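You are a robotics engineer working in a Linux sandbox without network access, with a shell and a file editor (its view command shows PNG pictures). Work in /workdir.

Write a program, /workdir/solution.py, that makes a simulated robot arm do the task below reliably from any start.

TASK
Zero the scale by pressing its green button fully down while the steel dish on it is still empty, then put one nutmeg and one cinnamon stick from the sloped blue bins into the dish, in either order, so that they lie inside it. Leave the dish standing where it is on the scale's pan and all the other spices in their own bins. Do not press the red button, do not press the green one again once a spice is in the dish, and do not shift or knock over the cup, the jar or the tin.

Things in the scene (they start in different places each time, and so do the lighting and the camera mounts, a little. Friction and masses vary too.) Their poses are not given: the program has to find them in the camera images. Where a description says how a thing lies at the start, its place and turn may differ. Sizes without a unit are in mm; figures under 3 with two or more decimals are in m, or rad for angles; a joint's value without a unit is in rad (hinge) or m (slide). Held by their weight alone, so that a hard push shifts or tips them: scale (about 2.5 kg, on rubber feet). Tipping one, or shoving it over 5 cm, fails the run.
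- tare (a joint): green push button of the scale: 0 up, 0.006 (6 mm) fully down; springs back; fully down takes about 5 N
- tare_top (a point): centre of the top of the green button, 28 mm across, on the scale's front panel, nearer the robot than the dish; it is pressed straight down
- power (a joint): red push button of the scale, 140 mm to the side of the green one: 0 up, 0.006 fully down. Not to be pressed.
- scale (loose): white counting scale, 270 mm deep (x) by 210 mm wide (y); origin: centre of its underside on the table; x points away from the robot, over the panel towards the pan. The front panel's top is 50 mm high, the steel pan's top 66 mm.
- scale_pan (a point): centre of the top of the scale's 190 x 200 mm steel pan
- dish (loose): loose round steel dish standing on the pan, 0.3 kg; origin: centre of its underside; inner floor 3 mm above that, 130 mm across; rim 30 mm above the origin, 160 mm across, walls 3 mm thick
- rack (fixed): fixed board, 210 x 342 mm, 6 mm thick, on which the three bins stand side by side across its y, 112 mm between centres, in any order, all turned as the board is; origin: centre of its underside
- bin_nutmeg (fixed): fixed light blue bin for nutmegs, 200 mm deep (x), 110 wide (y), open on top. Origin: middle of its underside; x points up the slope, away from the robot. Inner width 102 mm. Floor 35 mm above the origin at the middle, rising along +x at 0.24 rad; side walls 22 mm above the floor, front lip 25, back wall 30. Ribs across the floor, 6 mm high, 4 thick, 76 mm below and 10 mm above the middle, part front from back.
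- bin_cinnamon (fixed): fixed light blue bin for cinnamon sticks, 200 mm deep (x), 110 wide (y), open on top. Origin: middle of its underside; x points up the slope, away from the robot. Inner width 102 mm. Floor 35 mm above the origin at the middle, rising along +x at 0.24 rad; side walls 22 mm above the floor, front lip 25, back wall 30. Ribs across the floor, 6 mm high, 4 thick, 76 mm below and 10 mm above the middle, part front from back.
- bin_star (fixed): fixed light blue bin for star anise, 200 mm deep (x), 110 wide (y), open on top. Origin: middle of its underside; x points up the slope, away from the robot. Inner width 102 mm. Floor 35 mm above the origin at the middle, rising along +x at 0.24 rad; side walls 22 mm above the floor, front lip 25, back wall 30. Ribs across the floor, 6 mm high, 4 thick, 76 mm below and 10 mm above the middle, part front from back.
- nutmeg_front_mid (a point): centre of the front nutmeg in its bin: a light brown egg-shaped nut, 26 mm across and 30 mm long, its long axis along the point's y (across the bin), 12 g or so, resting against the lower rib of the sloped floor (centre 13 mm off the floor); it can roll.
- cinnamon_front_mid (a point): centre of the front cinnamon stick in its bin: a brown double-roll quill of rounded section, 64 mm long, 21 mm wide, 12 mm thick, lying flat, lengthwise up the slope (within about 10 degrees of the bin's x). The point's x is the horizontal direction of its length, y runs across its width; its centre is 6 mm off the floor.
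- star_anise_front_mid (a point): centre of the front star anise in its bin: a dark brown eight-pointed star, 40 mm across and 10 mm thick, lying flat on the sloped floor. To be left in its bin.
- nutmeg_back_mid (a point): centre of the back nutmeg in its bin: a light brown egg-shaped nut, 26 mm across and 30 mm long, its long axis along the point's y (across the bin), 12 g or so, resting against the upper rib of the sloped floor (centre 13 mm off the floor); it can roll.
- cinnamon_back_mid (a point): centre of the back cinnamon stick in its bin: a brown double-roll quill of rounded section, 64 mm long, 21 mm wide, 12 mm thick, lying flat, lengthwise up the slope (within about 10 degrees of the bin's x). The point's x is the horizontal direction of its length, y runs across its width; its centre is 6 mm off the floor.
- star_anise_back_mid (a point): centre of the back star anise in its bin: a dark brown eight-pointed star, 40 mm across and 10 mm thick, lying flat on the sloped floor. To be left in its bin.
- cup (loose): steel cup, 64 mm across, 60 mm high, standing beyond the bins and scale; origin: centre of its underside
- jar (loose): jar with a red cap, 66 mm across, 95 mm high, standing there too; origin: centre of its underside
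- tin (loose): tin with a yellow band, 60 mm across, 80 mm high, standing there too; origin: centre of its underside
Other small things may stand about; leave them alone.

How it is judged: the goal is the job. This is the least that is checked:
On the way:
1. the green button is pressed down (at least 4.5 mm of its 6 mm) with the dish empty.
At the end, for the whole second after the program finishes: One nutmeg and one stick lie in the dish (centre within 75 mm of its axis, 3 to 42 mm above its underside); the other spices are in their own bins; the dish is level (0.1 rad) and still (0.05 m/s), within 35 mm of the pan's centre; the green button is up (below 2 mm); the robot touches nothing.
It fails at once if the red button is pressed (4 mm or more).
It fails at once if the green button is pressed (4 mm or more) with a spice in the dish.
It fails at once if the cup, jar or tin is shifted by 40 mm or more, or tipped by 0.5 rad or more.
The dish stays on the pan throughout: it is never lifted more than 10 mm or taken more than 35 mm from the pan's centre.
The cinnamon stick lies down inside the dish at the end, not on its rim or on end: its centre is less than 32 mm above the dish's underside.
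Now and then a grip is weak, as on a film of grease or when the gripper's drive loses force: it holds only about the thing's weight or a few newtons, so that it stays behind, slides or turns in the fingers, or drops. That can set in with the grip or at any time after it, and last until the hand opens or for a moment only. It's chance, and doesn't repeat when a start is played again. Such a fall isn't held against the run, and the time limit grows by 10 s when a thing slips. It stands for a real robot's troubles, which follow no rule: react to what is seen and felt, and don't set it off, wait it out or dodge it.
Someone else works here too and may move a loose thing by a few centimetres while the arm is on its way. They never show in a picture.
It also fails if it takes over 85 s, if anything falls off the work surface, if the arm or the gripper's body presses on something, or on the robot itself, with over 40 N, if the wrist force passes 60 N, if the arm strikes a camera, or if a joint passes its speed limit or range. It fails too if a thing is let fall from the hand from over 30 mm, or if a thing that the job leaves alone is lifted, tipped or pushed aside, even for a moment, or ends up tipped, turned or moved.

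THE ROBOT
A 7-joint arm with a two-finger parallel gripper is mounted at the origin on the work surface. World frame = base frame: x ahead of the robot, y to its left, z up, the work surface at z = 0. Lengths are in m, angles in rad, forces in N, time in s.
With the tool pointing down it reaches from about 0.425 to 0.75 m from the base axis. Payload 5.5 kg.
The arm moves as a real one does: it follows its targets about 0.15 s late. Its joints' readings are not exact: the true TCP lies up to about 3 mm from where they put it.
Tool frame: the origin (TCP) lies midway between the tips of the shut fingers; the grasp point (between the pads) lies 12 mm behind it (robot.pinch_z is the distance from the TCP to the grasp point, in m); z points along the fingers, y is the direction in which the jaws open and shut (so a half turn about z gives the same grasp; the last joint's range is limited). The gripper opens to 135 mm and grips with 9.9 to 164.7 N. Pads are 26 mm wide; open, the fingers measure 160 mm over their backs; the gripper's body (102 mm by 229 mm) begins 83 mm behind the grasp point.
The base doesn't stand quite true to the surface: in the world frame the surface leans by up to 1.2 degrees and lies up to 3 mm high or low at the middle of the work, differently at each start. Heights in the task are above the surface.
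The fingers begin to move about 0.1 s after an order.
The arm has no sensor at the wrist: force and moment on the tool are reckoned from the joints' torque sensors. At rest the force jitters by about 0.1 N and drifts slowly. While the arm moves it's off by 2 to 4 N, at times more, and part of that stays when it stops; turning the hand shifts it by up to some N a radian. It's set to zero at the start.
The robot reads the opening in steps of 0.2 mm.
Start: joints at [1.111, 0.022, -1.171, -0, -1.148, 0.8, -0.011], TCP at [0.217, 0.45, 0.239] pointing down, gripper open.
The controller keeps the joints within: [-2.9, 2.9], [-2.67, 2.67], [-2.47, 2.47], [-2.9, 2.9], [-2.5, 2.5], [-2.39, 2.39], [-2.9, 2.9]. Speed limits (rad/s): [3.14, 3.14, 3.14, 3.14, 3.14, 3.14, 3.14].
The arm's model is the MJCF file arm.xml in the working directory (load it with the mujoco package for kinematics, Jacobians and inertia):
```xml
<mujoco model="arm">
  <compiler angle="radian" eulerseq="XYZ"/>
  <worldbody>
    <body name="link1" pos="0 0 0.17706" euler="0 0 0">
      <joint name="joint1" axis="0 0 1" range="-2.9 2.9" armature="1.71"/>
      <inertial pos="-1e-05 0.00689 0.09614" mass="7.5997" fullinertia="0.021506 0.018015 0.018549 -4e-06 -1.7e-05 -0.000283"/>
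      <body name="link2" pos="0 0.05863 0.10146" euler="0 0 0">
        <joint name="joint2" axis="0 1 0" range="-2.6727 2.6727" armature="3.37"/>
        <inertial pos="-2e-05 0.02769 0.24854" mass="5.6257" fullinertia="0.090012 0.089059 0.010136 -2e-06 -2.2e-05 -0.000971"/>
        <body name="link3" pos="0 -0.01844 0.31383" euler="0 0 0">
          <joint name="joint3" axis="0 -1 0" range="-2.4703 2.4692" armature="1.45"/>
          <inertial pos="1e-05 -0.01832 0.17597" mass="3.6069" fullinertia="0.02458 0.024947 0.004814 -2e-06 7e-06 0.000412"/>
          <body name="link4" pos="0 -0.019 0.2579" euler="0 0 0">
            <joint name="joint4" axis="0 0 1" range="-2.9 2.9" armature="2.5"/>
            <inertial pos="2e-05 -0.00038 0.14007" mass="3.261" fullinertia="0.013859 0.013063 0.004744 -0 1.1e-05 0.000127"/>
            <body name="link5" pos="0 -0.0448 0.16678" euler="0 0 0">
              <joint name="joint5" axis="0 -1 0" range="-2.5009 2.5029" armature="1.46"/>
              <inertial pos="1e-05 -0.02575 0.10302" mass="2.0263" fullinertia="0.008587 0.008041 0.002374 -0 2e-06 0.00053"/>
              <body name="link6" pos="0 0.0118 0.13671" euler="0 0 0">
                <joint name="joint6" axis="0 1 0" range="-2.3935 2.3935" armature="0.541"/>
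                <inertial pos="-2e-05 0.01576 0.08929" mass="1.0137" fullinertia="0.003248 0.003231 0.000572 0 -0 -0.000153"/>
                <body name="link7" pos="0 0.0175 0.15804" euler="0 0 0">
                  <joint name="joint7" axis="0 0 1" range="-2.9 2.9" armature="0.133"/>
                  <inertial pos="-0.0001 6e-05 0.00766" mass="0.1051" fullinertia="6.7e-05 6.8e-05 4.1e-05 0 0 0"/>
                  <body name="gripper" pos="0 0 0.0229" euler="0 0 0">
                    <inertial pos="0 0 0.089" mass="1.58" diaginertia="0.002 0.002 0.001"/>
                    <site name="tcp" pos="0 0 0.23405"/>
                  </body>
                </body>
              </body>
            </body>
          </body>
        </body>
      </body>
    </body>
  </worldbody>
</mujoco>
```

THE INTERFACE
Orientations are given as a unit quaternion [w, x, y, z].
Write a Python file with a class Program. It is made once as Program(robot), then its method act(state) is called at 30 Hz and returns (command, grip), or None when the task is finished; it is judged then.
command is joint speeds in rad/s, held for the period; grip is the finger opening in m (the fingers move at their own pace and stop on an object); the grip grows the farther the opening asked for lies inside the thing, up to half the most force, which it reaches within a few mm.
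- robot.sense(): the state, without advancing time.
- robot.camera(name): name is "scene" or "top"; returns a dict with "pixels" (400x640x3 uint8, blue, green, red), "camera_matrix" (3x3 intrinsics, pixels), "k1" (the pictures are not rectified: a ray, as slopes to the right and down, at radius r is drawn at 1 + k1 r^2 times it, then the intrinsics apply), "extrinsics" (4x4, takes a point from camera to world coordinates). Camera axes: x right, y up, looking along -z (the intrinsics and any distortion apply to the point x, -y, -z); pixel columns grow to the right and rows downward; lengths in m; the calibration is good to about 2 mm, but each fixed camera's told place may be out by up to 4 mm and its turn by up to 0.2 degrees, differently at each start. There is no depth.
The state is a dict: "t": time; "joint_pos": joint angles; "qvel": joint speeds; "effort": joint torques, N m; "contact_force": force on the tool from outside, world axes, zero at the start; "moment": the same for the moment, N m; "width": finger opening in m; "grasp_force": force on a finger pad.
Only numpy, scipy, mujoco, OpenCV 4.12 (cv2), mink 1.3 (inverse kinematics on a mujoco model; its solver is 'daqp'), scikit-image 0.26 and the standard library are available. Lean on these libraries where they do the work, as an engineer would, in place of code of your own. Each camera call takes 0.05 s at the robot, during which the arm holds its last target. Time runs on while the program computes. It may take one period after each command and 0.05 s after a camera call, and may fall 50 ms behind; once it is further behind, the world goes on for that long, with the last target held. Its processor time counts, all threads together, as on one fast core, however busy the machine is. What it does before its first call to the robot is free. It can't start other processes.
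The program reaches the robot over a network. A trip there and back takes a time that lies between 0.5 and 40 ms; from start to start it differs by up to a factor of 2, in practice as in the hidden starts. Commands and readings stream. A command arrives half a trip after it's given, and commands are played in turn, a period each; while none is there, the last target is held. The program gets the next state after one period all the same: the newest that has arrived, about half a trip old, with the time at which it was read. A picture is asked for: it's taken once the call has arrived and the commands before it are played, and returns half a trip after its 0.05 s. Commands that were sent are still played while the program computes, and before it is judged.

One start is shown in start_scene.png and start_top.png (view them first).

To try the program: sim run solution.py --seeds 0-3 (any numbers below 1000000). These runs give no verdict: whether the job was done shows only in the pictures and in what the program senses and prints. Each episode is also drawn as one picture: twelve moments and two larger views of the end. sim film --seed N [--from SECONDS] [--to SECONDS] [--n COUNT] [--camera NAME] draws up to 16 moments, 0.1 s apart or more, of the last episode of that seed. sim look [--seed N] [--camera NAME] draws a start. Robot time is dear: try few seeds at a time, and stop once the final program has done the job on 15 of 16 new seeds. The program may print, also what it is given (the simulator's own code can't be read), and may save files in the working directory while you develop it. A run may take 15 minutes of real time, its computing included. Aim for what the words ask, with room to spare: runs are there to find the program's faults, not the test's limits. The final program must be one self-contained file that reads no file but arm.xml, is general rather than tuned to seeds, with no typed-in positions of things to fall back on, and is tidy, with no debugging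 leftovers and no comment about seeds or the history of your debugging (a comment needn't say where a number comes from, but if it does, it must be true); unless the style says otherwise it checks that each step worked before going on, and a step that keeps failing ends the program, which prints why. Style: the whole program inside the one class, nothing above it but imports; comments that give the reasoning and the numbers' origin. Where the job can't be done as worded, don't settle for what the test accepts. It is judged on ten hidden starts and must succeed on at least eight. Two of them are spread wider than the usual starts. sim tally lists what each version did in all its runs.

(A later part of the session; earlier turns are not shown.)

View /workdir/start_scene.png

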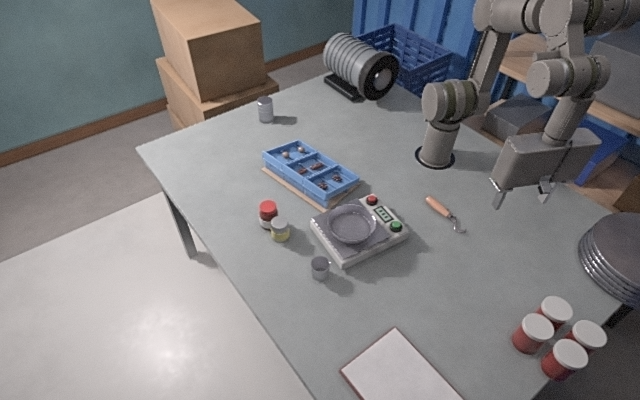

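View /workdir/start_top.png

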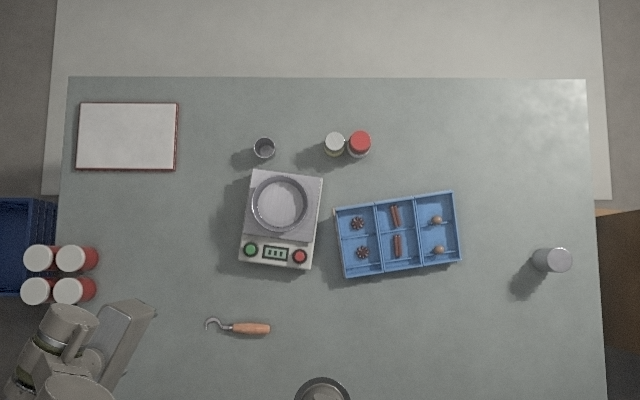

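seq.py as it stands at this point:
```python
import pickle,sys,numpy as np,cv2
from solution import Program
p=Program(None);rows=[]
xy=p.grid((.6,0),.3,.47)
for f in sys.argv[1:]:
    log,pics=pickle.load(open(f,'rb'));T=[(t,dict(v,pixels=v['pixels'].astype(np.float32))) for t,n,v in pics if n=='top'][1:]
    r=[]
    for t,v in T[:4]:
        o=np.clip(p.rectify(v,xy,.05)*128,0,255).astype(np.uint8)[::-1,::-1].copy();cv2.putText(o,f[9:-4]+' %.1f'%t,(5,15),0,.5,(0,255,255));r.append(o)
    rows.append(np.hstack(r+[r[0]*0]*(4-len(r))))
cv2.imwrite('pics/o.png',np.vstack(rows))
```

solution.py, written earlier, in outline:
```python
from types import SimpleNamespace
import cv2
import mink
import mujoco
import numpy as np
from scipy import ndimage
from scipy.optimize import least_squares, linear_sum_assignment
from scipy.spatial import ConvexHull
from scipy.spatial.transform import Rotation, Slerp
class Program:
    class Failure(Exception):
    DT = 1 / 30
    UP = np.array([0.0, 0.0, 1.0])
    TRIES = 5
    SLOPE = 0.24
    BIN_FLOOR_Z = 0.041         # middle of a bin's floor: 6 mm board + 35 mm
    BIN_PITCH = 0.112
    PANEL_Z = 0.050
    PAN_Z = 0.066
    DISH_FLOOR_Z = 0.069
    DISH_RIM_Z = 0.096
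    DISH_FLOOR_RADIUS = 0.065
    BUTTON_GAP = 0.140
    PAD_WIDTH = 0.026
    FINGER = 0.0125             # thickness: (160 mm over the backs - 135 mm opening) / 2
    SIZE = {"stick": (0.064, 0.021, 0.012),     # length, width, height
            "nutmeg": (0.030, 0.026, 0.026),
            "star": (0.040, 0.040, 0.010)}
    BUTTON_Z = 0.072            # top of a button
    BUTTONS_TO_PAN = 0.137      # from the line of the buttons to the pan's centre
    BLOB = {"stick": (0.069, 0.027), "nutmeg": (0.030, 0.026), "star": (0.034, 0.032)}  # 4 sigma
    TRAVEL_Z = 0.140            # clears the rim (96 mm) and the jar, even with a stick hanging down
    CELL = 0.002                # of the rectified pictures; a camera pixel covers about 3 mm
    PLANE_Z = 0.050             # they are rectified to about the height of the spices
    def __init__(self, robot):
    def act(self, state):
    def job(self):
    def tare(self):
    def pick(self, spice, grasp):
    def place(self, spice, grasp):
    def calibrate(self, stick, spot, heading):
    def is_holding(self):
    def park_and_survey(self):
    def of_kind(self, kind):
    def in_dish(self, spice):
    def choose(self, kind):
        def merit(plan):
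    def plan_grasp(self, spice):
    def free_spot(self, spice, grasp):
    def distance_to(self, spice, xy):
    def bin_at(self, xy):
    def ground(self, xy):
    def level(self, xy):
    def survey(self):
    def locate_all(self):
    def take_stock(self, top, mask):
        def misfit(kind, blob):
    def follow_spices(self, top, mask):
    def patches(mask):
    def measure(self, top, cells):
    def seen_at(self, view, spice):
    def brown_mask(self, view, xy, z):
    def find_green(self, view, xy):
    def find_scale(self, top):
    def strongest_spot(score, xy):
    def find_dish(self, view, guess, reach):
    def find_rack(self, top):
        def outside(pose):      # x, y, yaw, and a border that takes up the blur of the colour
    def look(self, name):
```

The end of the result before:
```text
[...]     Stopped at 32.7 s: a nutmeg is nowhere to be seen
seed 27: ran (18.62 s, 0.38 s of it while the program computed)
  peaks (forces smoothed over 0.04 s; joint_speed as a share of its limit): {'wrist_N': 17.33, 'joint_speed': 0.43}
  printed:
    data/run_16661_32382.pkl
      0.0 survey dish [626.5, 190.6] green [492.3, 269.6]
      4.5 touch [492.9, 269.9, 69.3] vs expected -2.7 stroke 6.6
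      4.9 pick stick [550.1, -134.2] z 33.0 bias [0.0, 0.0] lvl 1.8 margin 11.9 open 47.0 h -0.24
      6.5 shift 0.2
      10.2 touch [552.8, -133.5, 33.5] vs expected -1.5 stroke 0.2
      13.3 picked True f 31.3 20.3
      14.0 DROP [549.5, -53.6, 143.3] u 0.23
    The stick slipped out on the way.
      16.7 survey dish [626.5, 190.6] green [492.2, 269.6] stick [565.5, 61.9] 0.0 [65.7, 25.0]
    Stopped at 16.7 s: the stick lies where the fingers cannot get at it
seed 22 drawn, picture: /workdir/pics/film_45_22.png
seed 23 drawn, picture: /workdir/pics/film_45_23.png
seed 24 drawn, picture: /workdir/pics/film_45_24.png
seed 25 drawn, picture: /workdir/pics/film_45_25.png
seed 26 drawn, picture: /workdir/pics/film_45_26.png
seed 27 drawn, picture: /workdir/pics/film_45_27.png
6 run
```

```bash
cd /workdir; python seq.py data/run_16543_26434.pkl data/run_16634_30892.pkl data/run_16661_32382.pkl data/run_16542_26432.pkl; cp pics/o.png pics/o2.png; python - <<'E'
import pickle,numpy as np,cv2
from solution import Program
p=Program(None)
log,pics=pickle.load(open('data/run_16542_26438.pkl','rb'));S=[dict(v,pixels=v['pixels'].astype(np.float32)) for t,n,v in pics if n=='scene']
o=[]
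for v in S[:4]:
    xy=p.grid((.3883,-.1913),.07,.07);print(p.find_green(v,xy));o.append(cv2.resize(np.clip(p.rectify(v,p.grid((.3883,-.1913),.1,.1),.072)*128,0,255).astype(np.uint8)[::-1,::-1],None,fx=4,fy=4))
log,pics=pickle.load(open('data/run_16634_30892.pkl','rb'))
a=np.hstack([np.clip([v for t,n,v in pics if n==c][-1]['pixels'].astype(np.float32)*128,0,255).astype(np.uint8) for c in('top','scene')])
o=np.hstack(o);cv2.imwrite('pics/o.png',np.vstack([o,cv2.resize(a,(o.shape[1],505))]))
E
```

View /workdir/pics/o2.png

View /workdir/pics/o.png

```text
(array([ 0.39804882, -0.17964604]), np.float32(0.021561971))
(array([ 0.39762628, -0.18014203]), np.float32(0.022241268))
(array([ 0.39788357, -0.17934649]), np.float32(0.022021687))
(array([ 0.39782565, -0.18069791]), np.float32(0.024807727))
Traceback (most recent call last):
  File "/workdir/seq.py", line 6, in <module>
    log,pics=pickle.load(open(f,'rb'));T=[(t,dict(v,pixels=v['pixels'].astype(np.float32))) for t,n,v in pics if n=='top'][1:]
                         ~~~~^^^^^^^^
FileNotFoundError: [Errno 2] No such file or directory: 'data/run_16543_26434.pkl'
```

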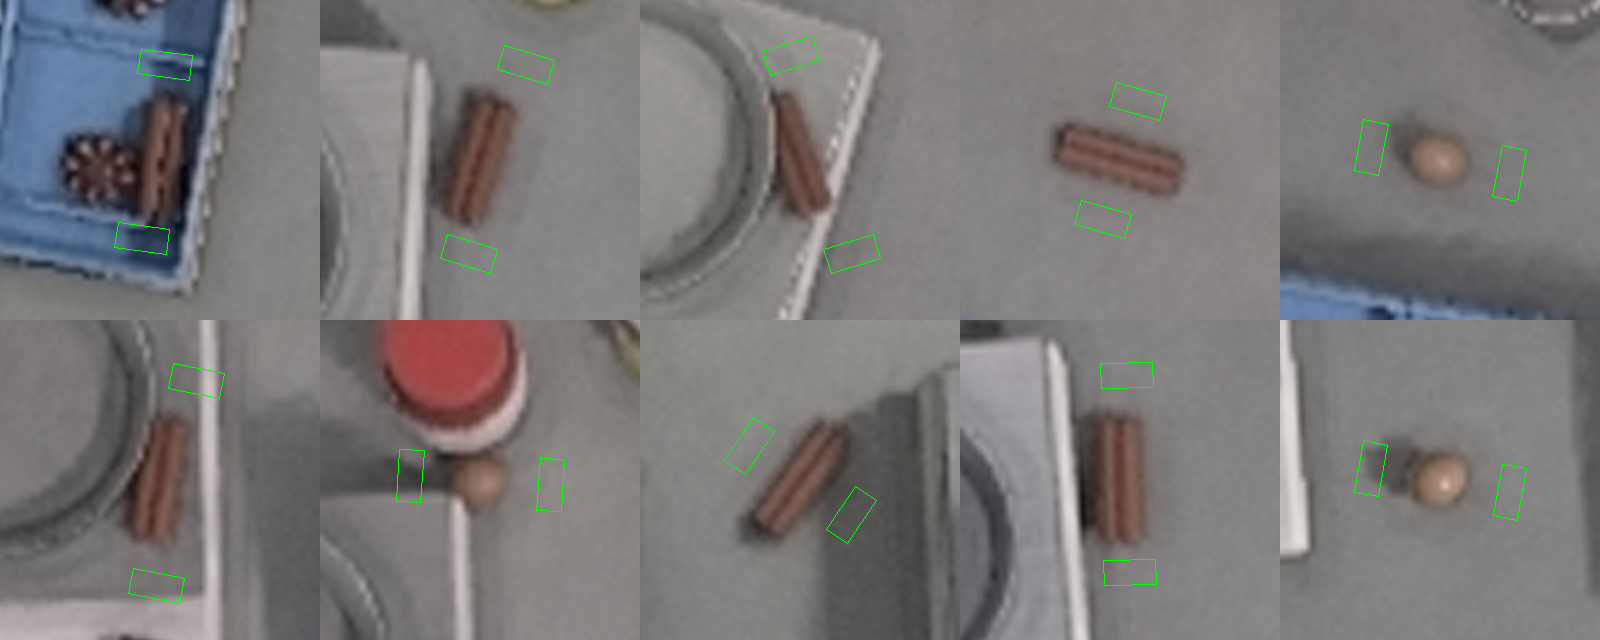

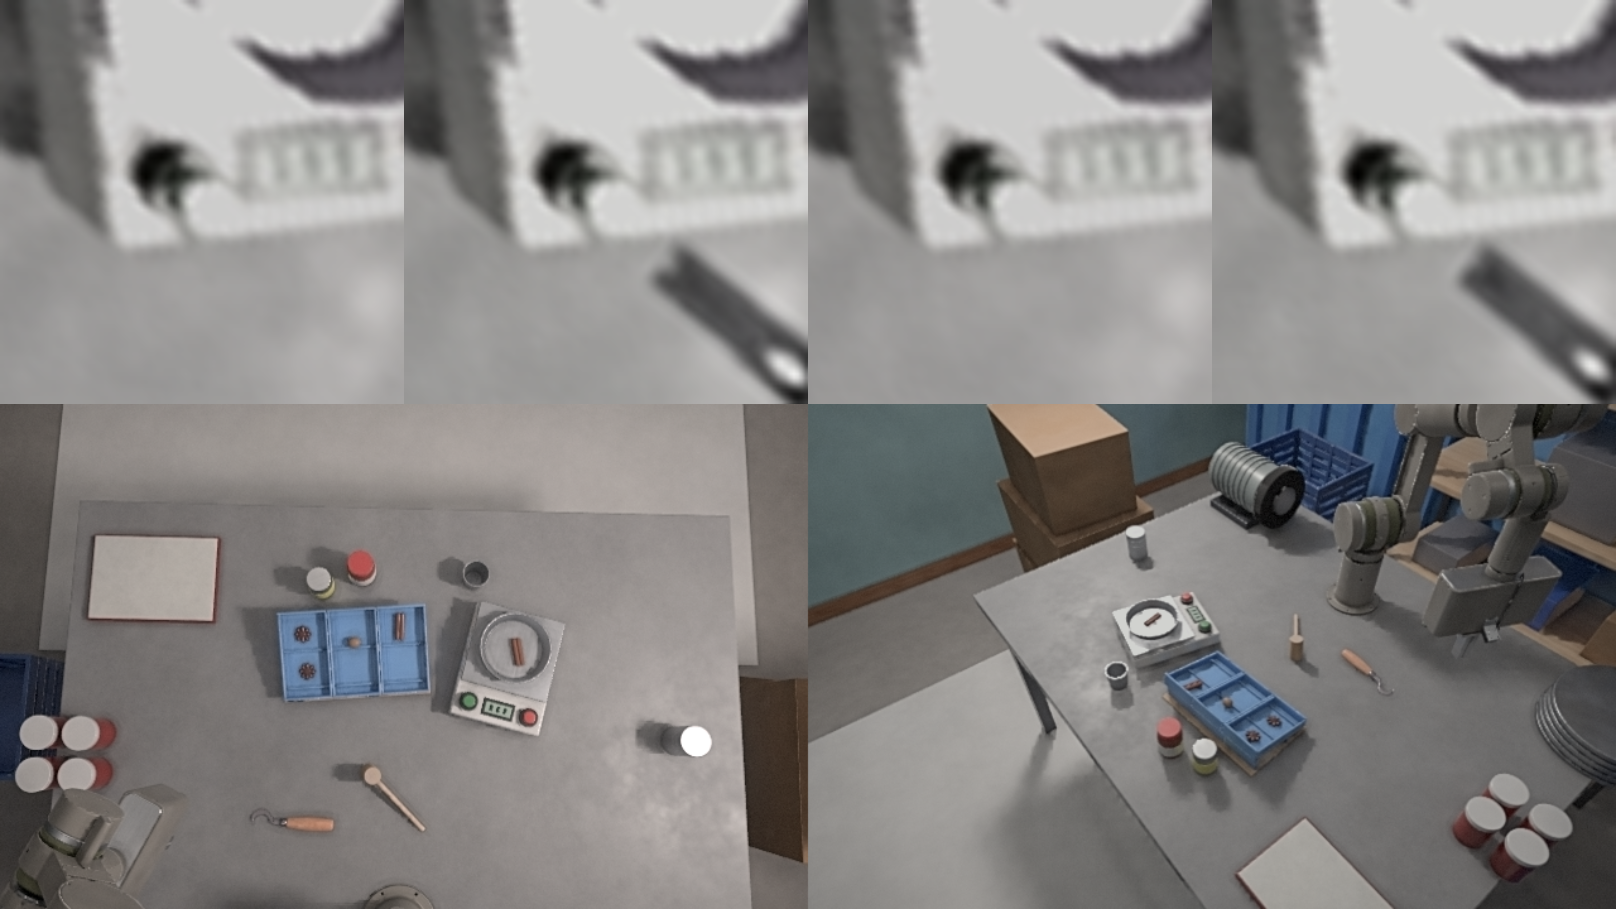

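```bash
cd /workdir; sim film --seed 26 --from 27 --to 29.3 --n 12 --camera top; python seq.py data/run_16661_32382.pkl data/run_16542_26432.pkl; mkdir -p looks; (for i in $(seq 500 559); do echo $i; done) | xargs -P4 -I{} sh -c 'sim look --seed {} --camera top' > looks.txt; head -3 looks.txt; ls pics | grep -c look
```

View /workdir/pics/o.png

```text
picture: /workdir/pics/part_0_26.png
picture: /workdir/pics/look_6.png
picture: /workdir/pics/look_5.png
picture: /workdir/pics/look_3.png
62
```

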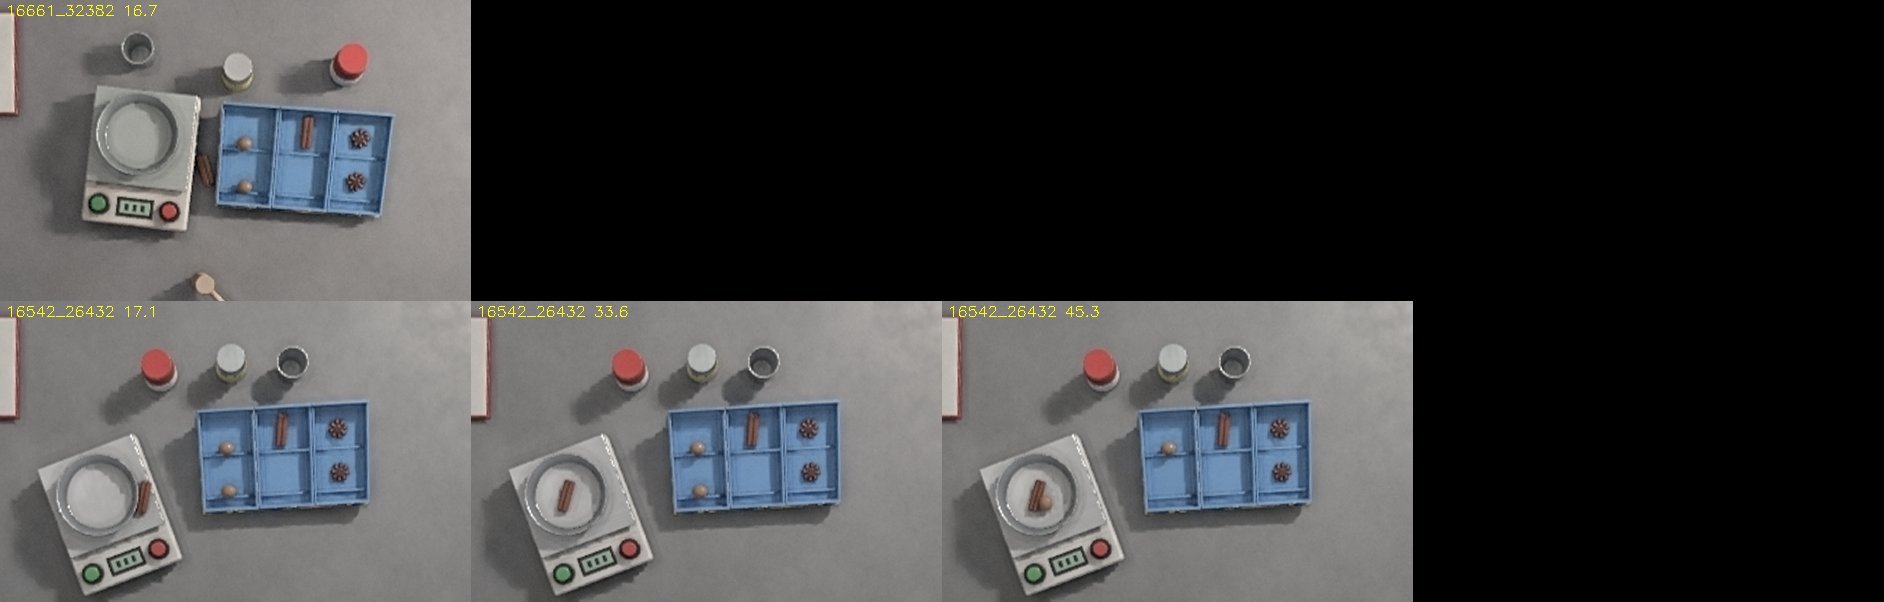

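View /workdir/pics/part_0_26.png

```bash
cd /workdir; cat > looks.py <<'E'
import pickle,numpy as np,cv2
from solution import Program
c=pickle.load(open('data/s3.pkl','rb'))['top'][0];tiles=[]
class R:
    def camera(s,n):return dict(c,pixels=s.im)
class P(Program):
    def strongest_spot(s,a,b):
        r=Program.strongest_spot(a,b);s.v.append(round(float(r[1]),2));return r
    def find_dish(s,*a):
        r=Program.find_dish(s,*a);s.v.append(round(float(r[1]),2));return r
for i in range(3,63):
    r=R();r.im=cv2.imread(f'pics/look_{i}.png');p=P(r);p.v=[]
    try:
        p.locate_all();m=[round(p.choose(k)[1].margin*1e3) for k in('stick','nutmeg')]
        u=[int(round(p.local(p.rack,s.xy)[0]*1e3)) for s in p.spices];u=[sorted(u[k:k+2]) for k in(0,2,4)]
        print(i,p.v,m,u,p.rack.xy.round(2),round(p.rack.yaw,2),p.scale.green.round(2),round(p.scale.yaw,2))
    except p.Failure as e:print(i,'FAIL',e,p.v)
    tiles.append(cv2.resize(r.im[90:340,110:530],(252,150),interpolation=cv2.INTER_AREA))
cv2.imwrite('pics/o.png',np.vstack([np.hstack(tiles[i:i+6]) for i in range(0,60,6)]))
E
python looks.py
```

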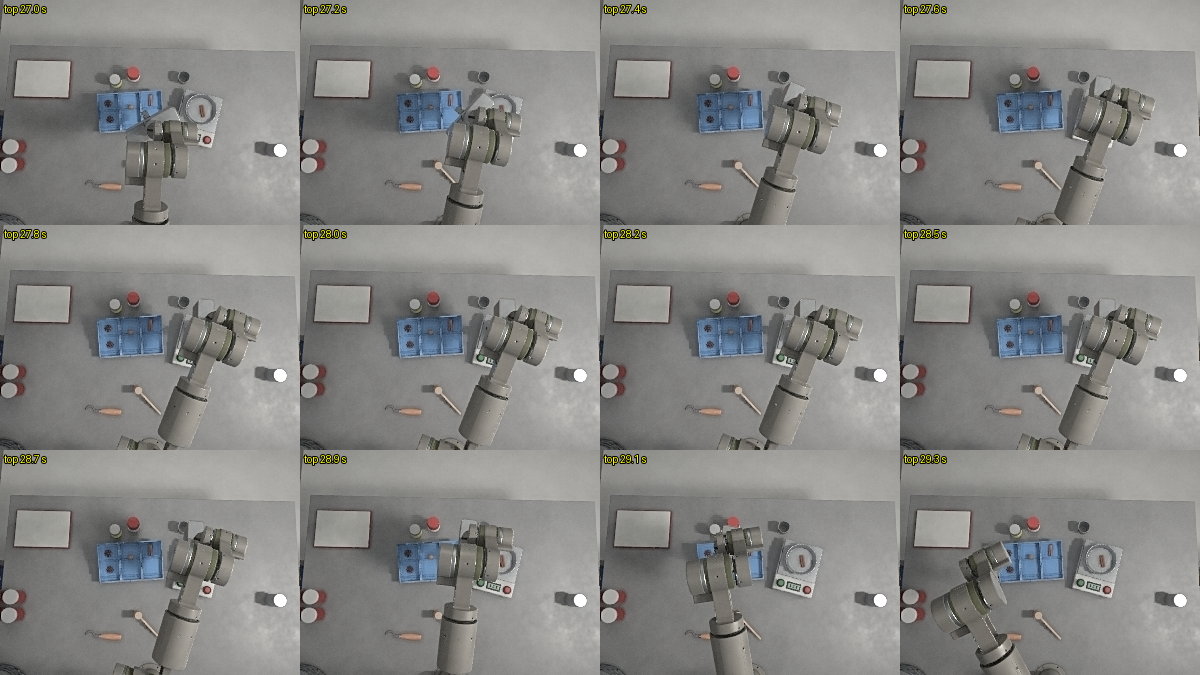

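```text
3 [0.26, 0.62, 1.42] [10, 9] [[-34, 50], [-64, 20], [-37, 45]] [ 0.48 -0.27] 0.04 [0.51 0.27] -0.13
4 [0.3, 0.66, 1.3] [10, 9] [[-34, 51], [-63, 20], [-38, 44]] [ 0.55 -0.2 ] -0.01 [0.49 0.34] 0.17
5 [0.32, 0.71, 0.88] [11, 8] [[-34, 50], [-64, 19], [-38, 45]] [0.48 0.34] 0.03 [ 0.48 -0.03] 0.21
6 [0.3, 0.51, 1.13] [11, 11] [[-34, 50], [-64, 19], [-38, 45]] [ 0.48 -0.18] -0.03 [0.45 0.25] 0.07
7 [0.26, 0.56, 1.4] [10, 9] [[-34, 50], [-65, 20], [-38, 46]] [ 0.46 -0.04] 0.1 [0.49 0.37] 0.17
8 [0.3, 0.74, 1.33] [10, 10] [[-34, 49], [-65, 20], [-38, 46]] [ 0.51 -0.24] 0.22 [0.54 0.24] -0.08
9 [0.34, 0.63, 1.19] [12, 8] [[-34, 50], [-64, 19], [-37, 46]] [0.47 0.11] -0.04 [ 0.46 -0.15] -0.3
10 [0.32, 0.61, 1.2] [11, 11] [[-36, 48], [-66, 18], [-40, 43]] [0.53 0.27] 0.03 [ 0.45 -0.1 ] -0.12
11 [0.27, 0.63, 1.07] [12, 9] [[-34, 50], [-64, 20], [-38, 46]] [ 0.5 -0.2] -0.12 [0.4 0.3] 0.04
12 [0.26, 0.58, 1.34] [10, 11] [[-35, 51], [-64, 20], [-38, 46]] [ 0.51 -0.2 ] 0.05 [0.48 0.37] -0.09
13 [0.26, 0.72, 0.75] [9, 9] [[-36, 48], [-66, 19], [-39, 44]] [0.47 0.17] -0.03 [ 0.44 -0.18] 0.05
14 [0.3, 0.68, 0.95] [11, 9] [[-34, 50], [-64, 20], [-39, 45]] [0.52 0.26] 0.2 [ 0.46 -0.03] 0.16
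15 [0.29, 0.58, 1.28] [10, 10] [[-34, 50], [-65, 19], [-39, 44]] [0.58 0.22] -0.1 [ 0.47 -0.16] -0.04
16 [0.29, 0.65, 1.1] [12, 11] [[-33, 51], [-64, 20], [-38, 46]] [ 0.45 -0.2 ] 0.0 [0.52 0.25] -0.0
17 [0.31, 0.76, 0.82] [11, 9] [[-37, 48], [-67, 18], [-41, 44]] [0.58 0.12] -0.01 [ 0.49 -0.14] -0.14
18 [0.27, 0.68, 0.9] [12, 10] [[-35, 48], [-66, 17], [-39, 43]] [ 0.56 -0.11] 0.2 [0.42 0.29] 0.16
19 [0.31, 0.63, 1.16] [12, 7] [[-34, 49], [-63, 19], [-38, 44]] [ 0.51 -0.16] 0.02 [0.37 0.25] 0.16
20 [0.29, 0.57, 1.23] [13, 8] [[-35, 51], [-65, 19], [-39, 45]] [ 0.57 -0.13] -0.14 [0.53 0.35] -0.23
21 [0.31, 0.62, 1.21] [11, 8] [[-35, 49], [-66, 18], [-40, 44]] [0.55 0.28] 0.09 [ 0.46 -0.17] -0.14
22 [0.24, 0.64, 1.05] [10, 11] [[-34, 50], [-63, 20], [-37, 45]] [0.49 0.19] 0.02 [ 0.4  -0.15] -0.23
23 [0.3, 0.61, 0.82] [12, 9] [[-35, 49], [-65, 19], [-38, 44]] [0.52 0.29] -0.05 [ 0.43 -0.12] -0.15
24 [0.28, 0.65, 0.79] [10, 10] [[-34, 48], [-64, 19], [-38, 45]] [ 0.44 -0.3 ] -0.13 [0.48 0.34] -0.19
25 [0.28, 0.66, 1.2] [13, 10] [[-35, 49], [-64, 19], [-38, 45]] [ 0.49 -0.24] -0.09 [0.36 0.34] 0.06
26 [0.22, 0.59, 0.93] [11, 11] [[-35, 49], [-64, 20], [-38, 45]] [ 0.45 -0.16] 0.08 [0.34 0.28] 0.23
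27 [0.25, 0.63, 1.02] [12, 8] [[-36, 47], [-65, 18], [-40, 43]] [ 0.65 -0.08] -0.06 [0.4  0.35] 0.2
28 [0.3, 0.77, 1.12] [10, 10] [[-36, 47], [-67, 17], [-41, 42]] [ 0.63 -0.1 ] -0.13 [0.38 0.3 ] 0.37
29 [0.27, 0.53, 1.25] [11, 11] [[-35, 49], [-66, 19], [-40, 45]] [0.5  0.22] 0.15 [ 0.42 -0.17] 0.04
30 [0.29, 0.61, 0.92] [12, 7] [[-36, 46], [-66, 17], [-40, 42]] [ 0.55 -0.24] 0.04 [0.46 0.32] 0.25
31 [0.27, 0.58, 1.15] [12, 10] [[-34, 50], [-64, 19], [-37, 45]] [0.48 0.28] -0.1 [ 0.41 -0.13] 0.05
32 [0.31, 0.74, 1.25] [11, 10] [[-34, 50], [-63, 19], [-37, 45]] [0.5  0.11] -0.09 [ 0.47 -0.21] -0.11
33 [0.26, 0.62, 1.3] [11, 10] [[-36, 47], [-65, 18], [-39, 43]] [ 0.5  -0.19] 0.02 [0.51 0.25] -0.27
34 [0.32, 0.73, 0.93] [8, 8] [[-34, 50], [-64, 20], [-38, 46]] [0.41 0.34] 0.16 [ 0.49 -0.14] 0.25
35 [0.32, 0.64, 1.03] [13, 7] [[-36, 48], [-68, 18], [-41, 43]] [0.53 0.1 ] 0.2 [ 0.46 -0.16] 0.09
36 [0.27, 0.51, 1.45] [10, 10] [[-35, 52], [-65, 20], [-38, 47]] [0.45 0.22] -0.08 [ 0.46 -0.16] -0.07
37 [0.34, 0.76, 0.83] [13, 9] [[-37, 48], [-68, 17], [-42, 43]] [0.62 0.15] 0.23 [ 0.4  -0.22] -0.25
38 [0.29, 0.59, 0.89] [10, 10] [[-34, 50], [-64, 20], [-38, 46]] [0.45 0.26] 0.07 [ 0.49 -0.07] -0.11
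39 [0.3, 0.73, 1.19] [12, 10] [[-36, 50], [-65, 19], [-39, 45]] [ 0.52 -0.14] 0.17 [0.49 0.26] -0.09
40 [0.25, 0.52, 0.91] [12, 11] [[-33, 50], [-63, 20], [-37, 46]] [0.45 0.21] 0.05 [ 0.47 -0.09] 0.27
41 [0.29, 0.52, 1.31] [13, 8] [[-33, 51], [-64, 21], [-37, 47]] [0.48 0.33] -0.17 [ 0.52 -0.16] 0.09
42 [0.3, 0.69, 0.83] [10, 9] [[-34, 47], [-65, 18], [-40, 43]] [ 0.58 -0.12] -0.08 [0.45 0.33] -0.14
43 [0.29, 0.63, 0.93] [10, 9] [[-34, 49], [-65, 19], [-37, 45]] [ 0.53 -0.21] 0.22 [0.43 0.3 ] 0.27
44 [0.31, 0.68, 0.89] [13, 7] [[-35, 50], [-65, 19], [-40, 44]] [0.64 0.15] 0.04 [ 0.38 -0.18] -0.11
45 [0.3, 0.77, 1.08] [12, 10] [[-35, 50], [-66, 18], [-40, 45]] [0.56 0.19] -0.16 [ 0.47 -0.18] -0.05
46 [0.28, 0.69, 1.07] [13, 9] [[-35, 49], [-66, 19], [-38, 45]] [ 0.44 -0.08] 0.02 [0.41 0.38] -0.05
47 [0.28, 0.59, 0.96] [12, 10] [[-34, 50], [-64, 19], [-38, 44]] [0.57 0.19] -0.02 [ 0.5 -0.1] -0.07
48 [0.31, 0.71, 1.15] [13, 10] [[-35, 49], [-65, 18], [-39, 44]] [0.48 0.12] 0.19 [ 0.48 -0.23] -0.34
49 [0.32, 0.69, 0.89] [13, 9] [[-33, 50], [-64, 19], [-37, 45]] [0.42 0.21] 0.05 [ 0.51 -0.07] 0.25
50 [0.28, 0.7, 1.19] [12, 10] [[-35, 49], [-65, 19], [-39, 44]] [ 0.59 -0.13] -0.01 [0.5  0.29] -0.2
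51 [0.31, 0.59, 1.13] [10, 9] [[-34, 49], [-64, 19], [-38, 45]] [ 0.46 -0.21] 0.0 [0.46 0.3 ] -0.24
52 [0.32, 0.64, 1.07] [9, 10] [[-35, 50], [-65, 19], [-39, 45]] [0.54 0.12] -0.05 [ 0.44 -0.22] 0.28
53 [0.29, 0.65, 0.87] [13, 9] [[-36, 47], [-66, 17], [-40, 42]] [0.56 0.15] 0.11 [ 0.53 -0.12] 0.1
54 [0.29, 0.68, 1.17] [13, 8] [[-34, 50], [-64, 19], [-39, 44]] [ 0.62 -0.13] -0.09 [0.53 0.31] -0.06
55 [0.27, 0.56, 1.23] [12, 11] [[-34, 50], [-64, 20], [-37, 46]] [ 0.46 -0.22] 0.1 [0.5  0.38] 0.08
56 [0.24, 0.65, 1.17] [12, 10] [[-37, 47], [-66, 17], [-41, 42]] [ 0.61 -0.18] 0.12 [0.52 0.24] -0.02
57 [0.23, 0.68, 0.94] [12, 11] [[-36, 48], [-67, 17], [-41, 43]] [ 0.6  -0.16] 0.16 [0.41 0.29] 0.28
58 [0.28, 0.65, 1.24] [10, 9] [[-35, 52], [-65, 20], [-39, 45]] [ 0.51 -0.25] 0.08 [0.32 0.31] 0.4
59 [0.29, 0.69, 1.11] [10, 10] [[-36, 48], [-66, 18], [-40, 44]] [0.55 0.18] -0.18 [ 0.46 -0.12] -0.24
60 [0.33, 0.55, 1.44] [13, 9] [[-35, 50], [-64, 20], [-37, 46]] [0.43 0.25] 0.12 [ 0.39 -0.15] -0.46
61 [0.35, 0.65, 1.17] [11, 8] [[-34, 50], [-64, 20], [-39, 44]] [0.6  0.13] -0.15 [ 0.49 -0.16] -0.01
62 [0.22, 0.54, 1.15] [12, 9] [[-35, 49], [-64, 19], [-38, 44]] [ 0.49 -0.21] 0.05 [0.38 0.31] 0.22
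```

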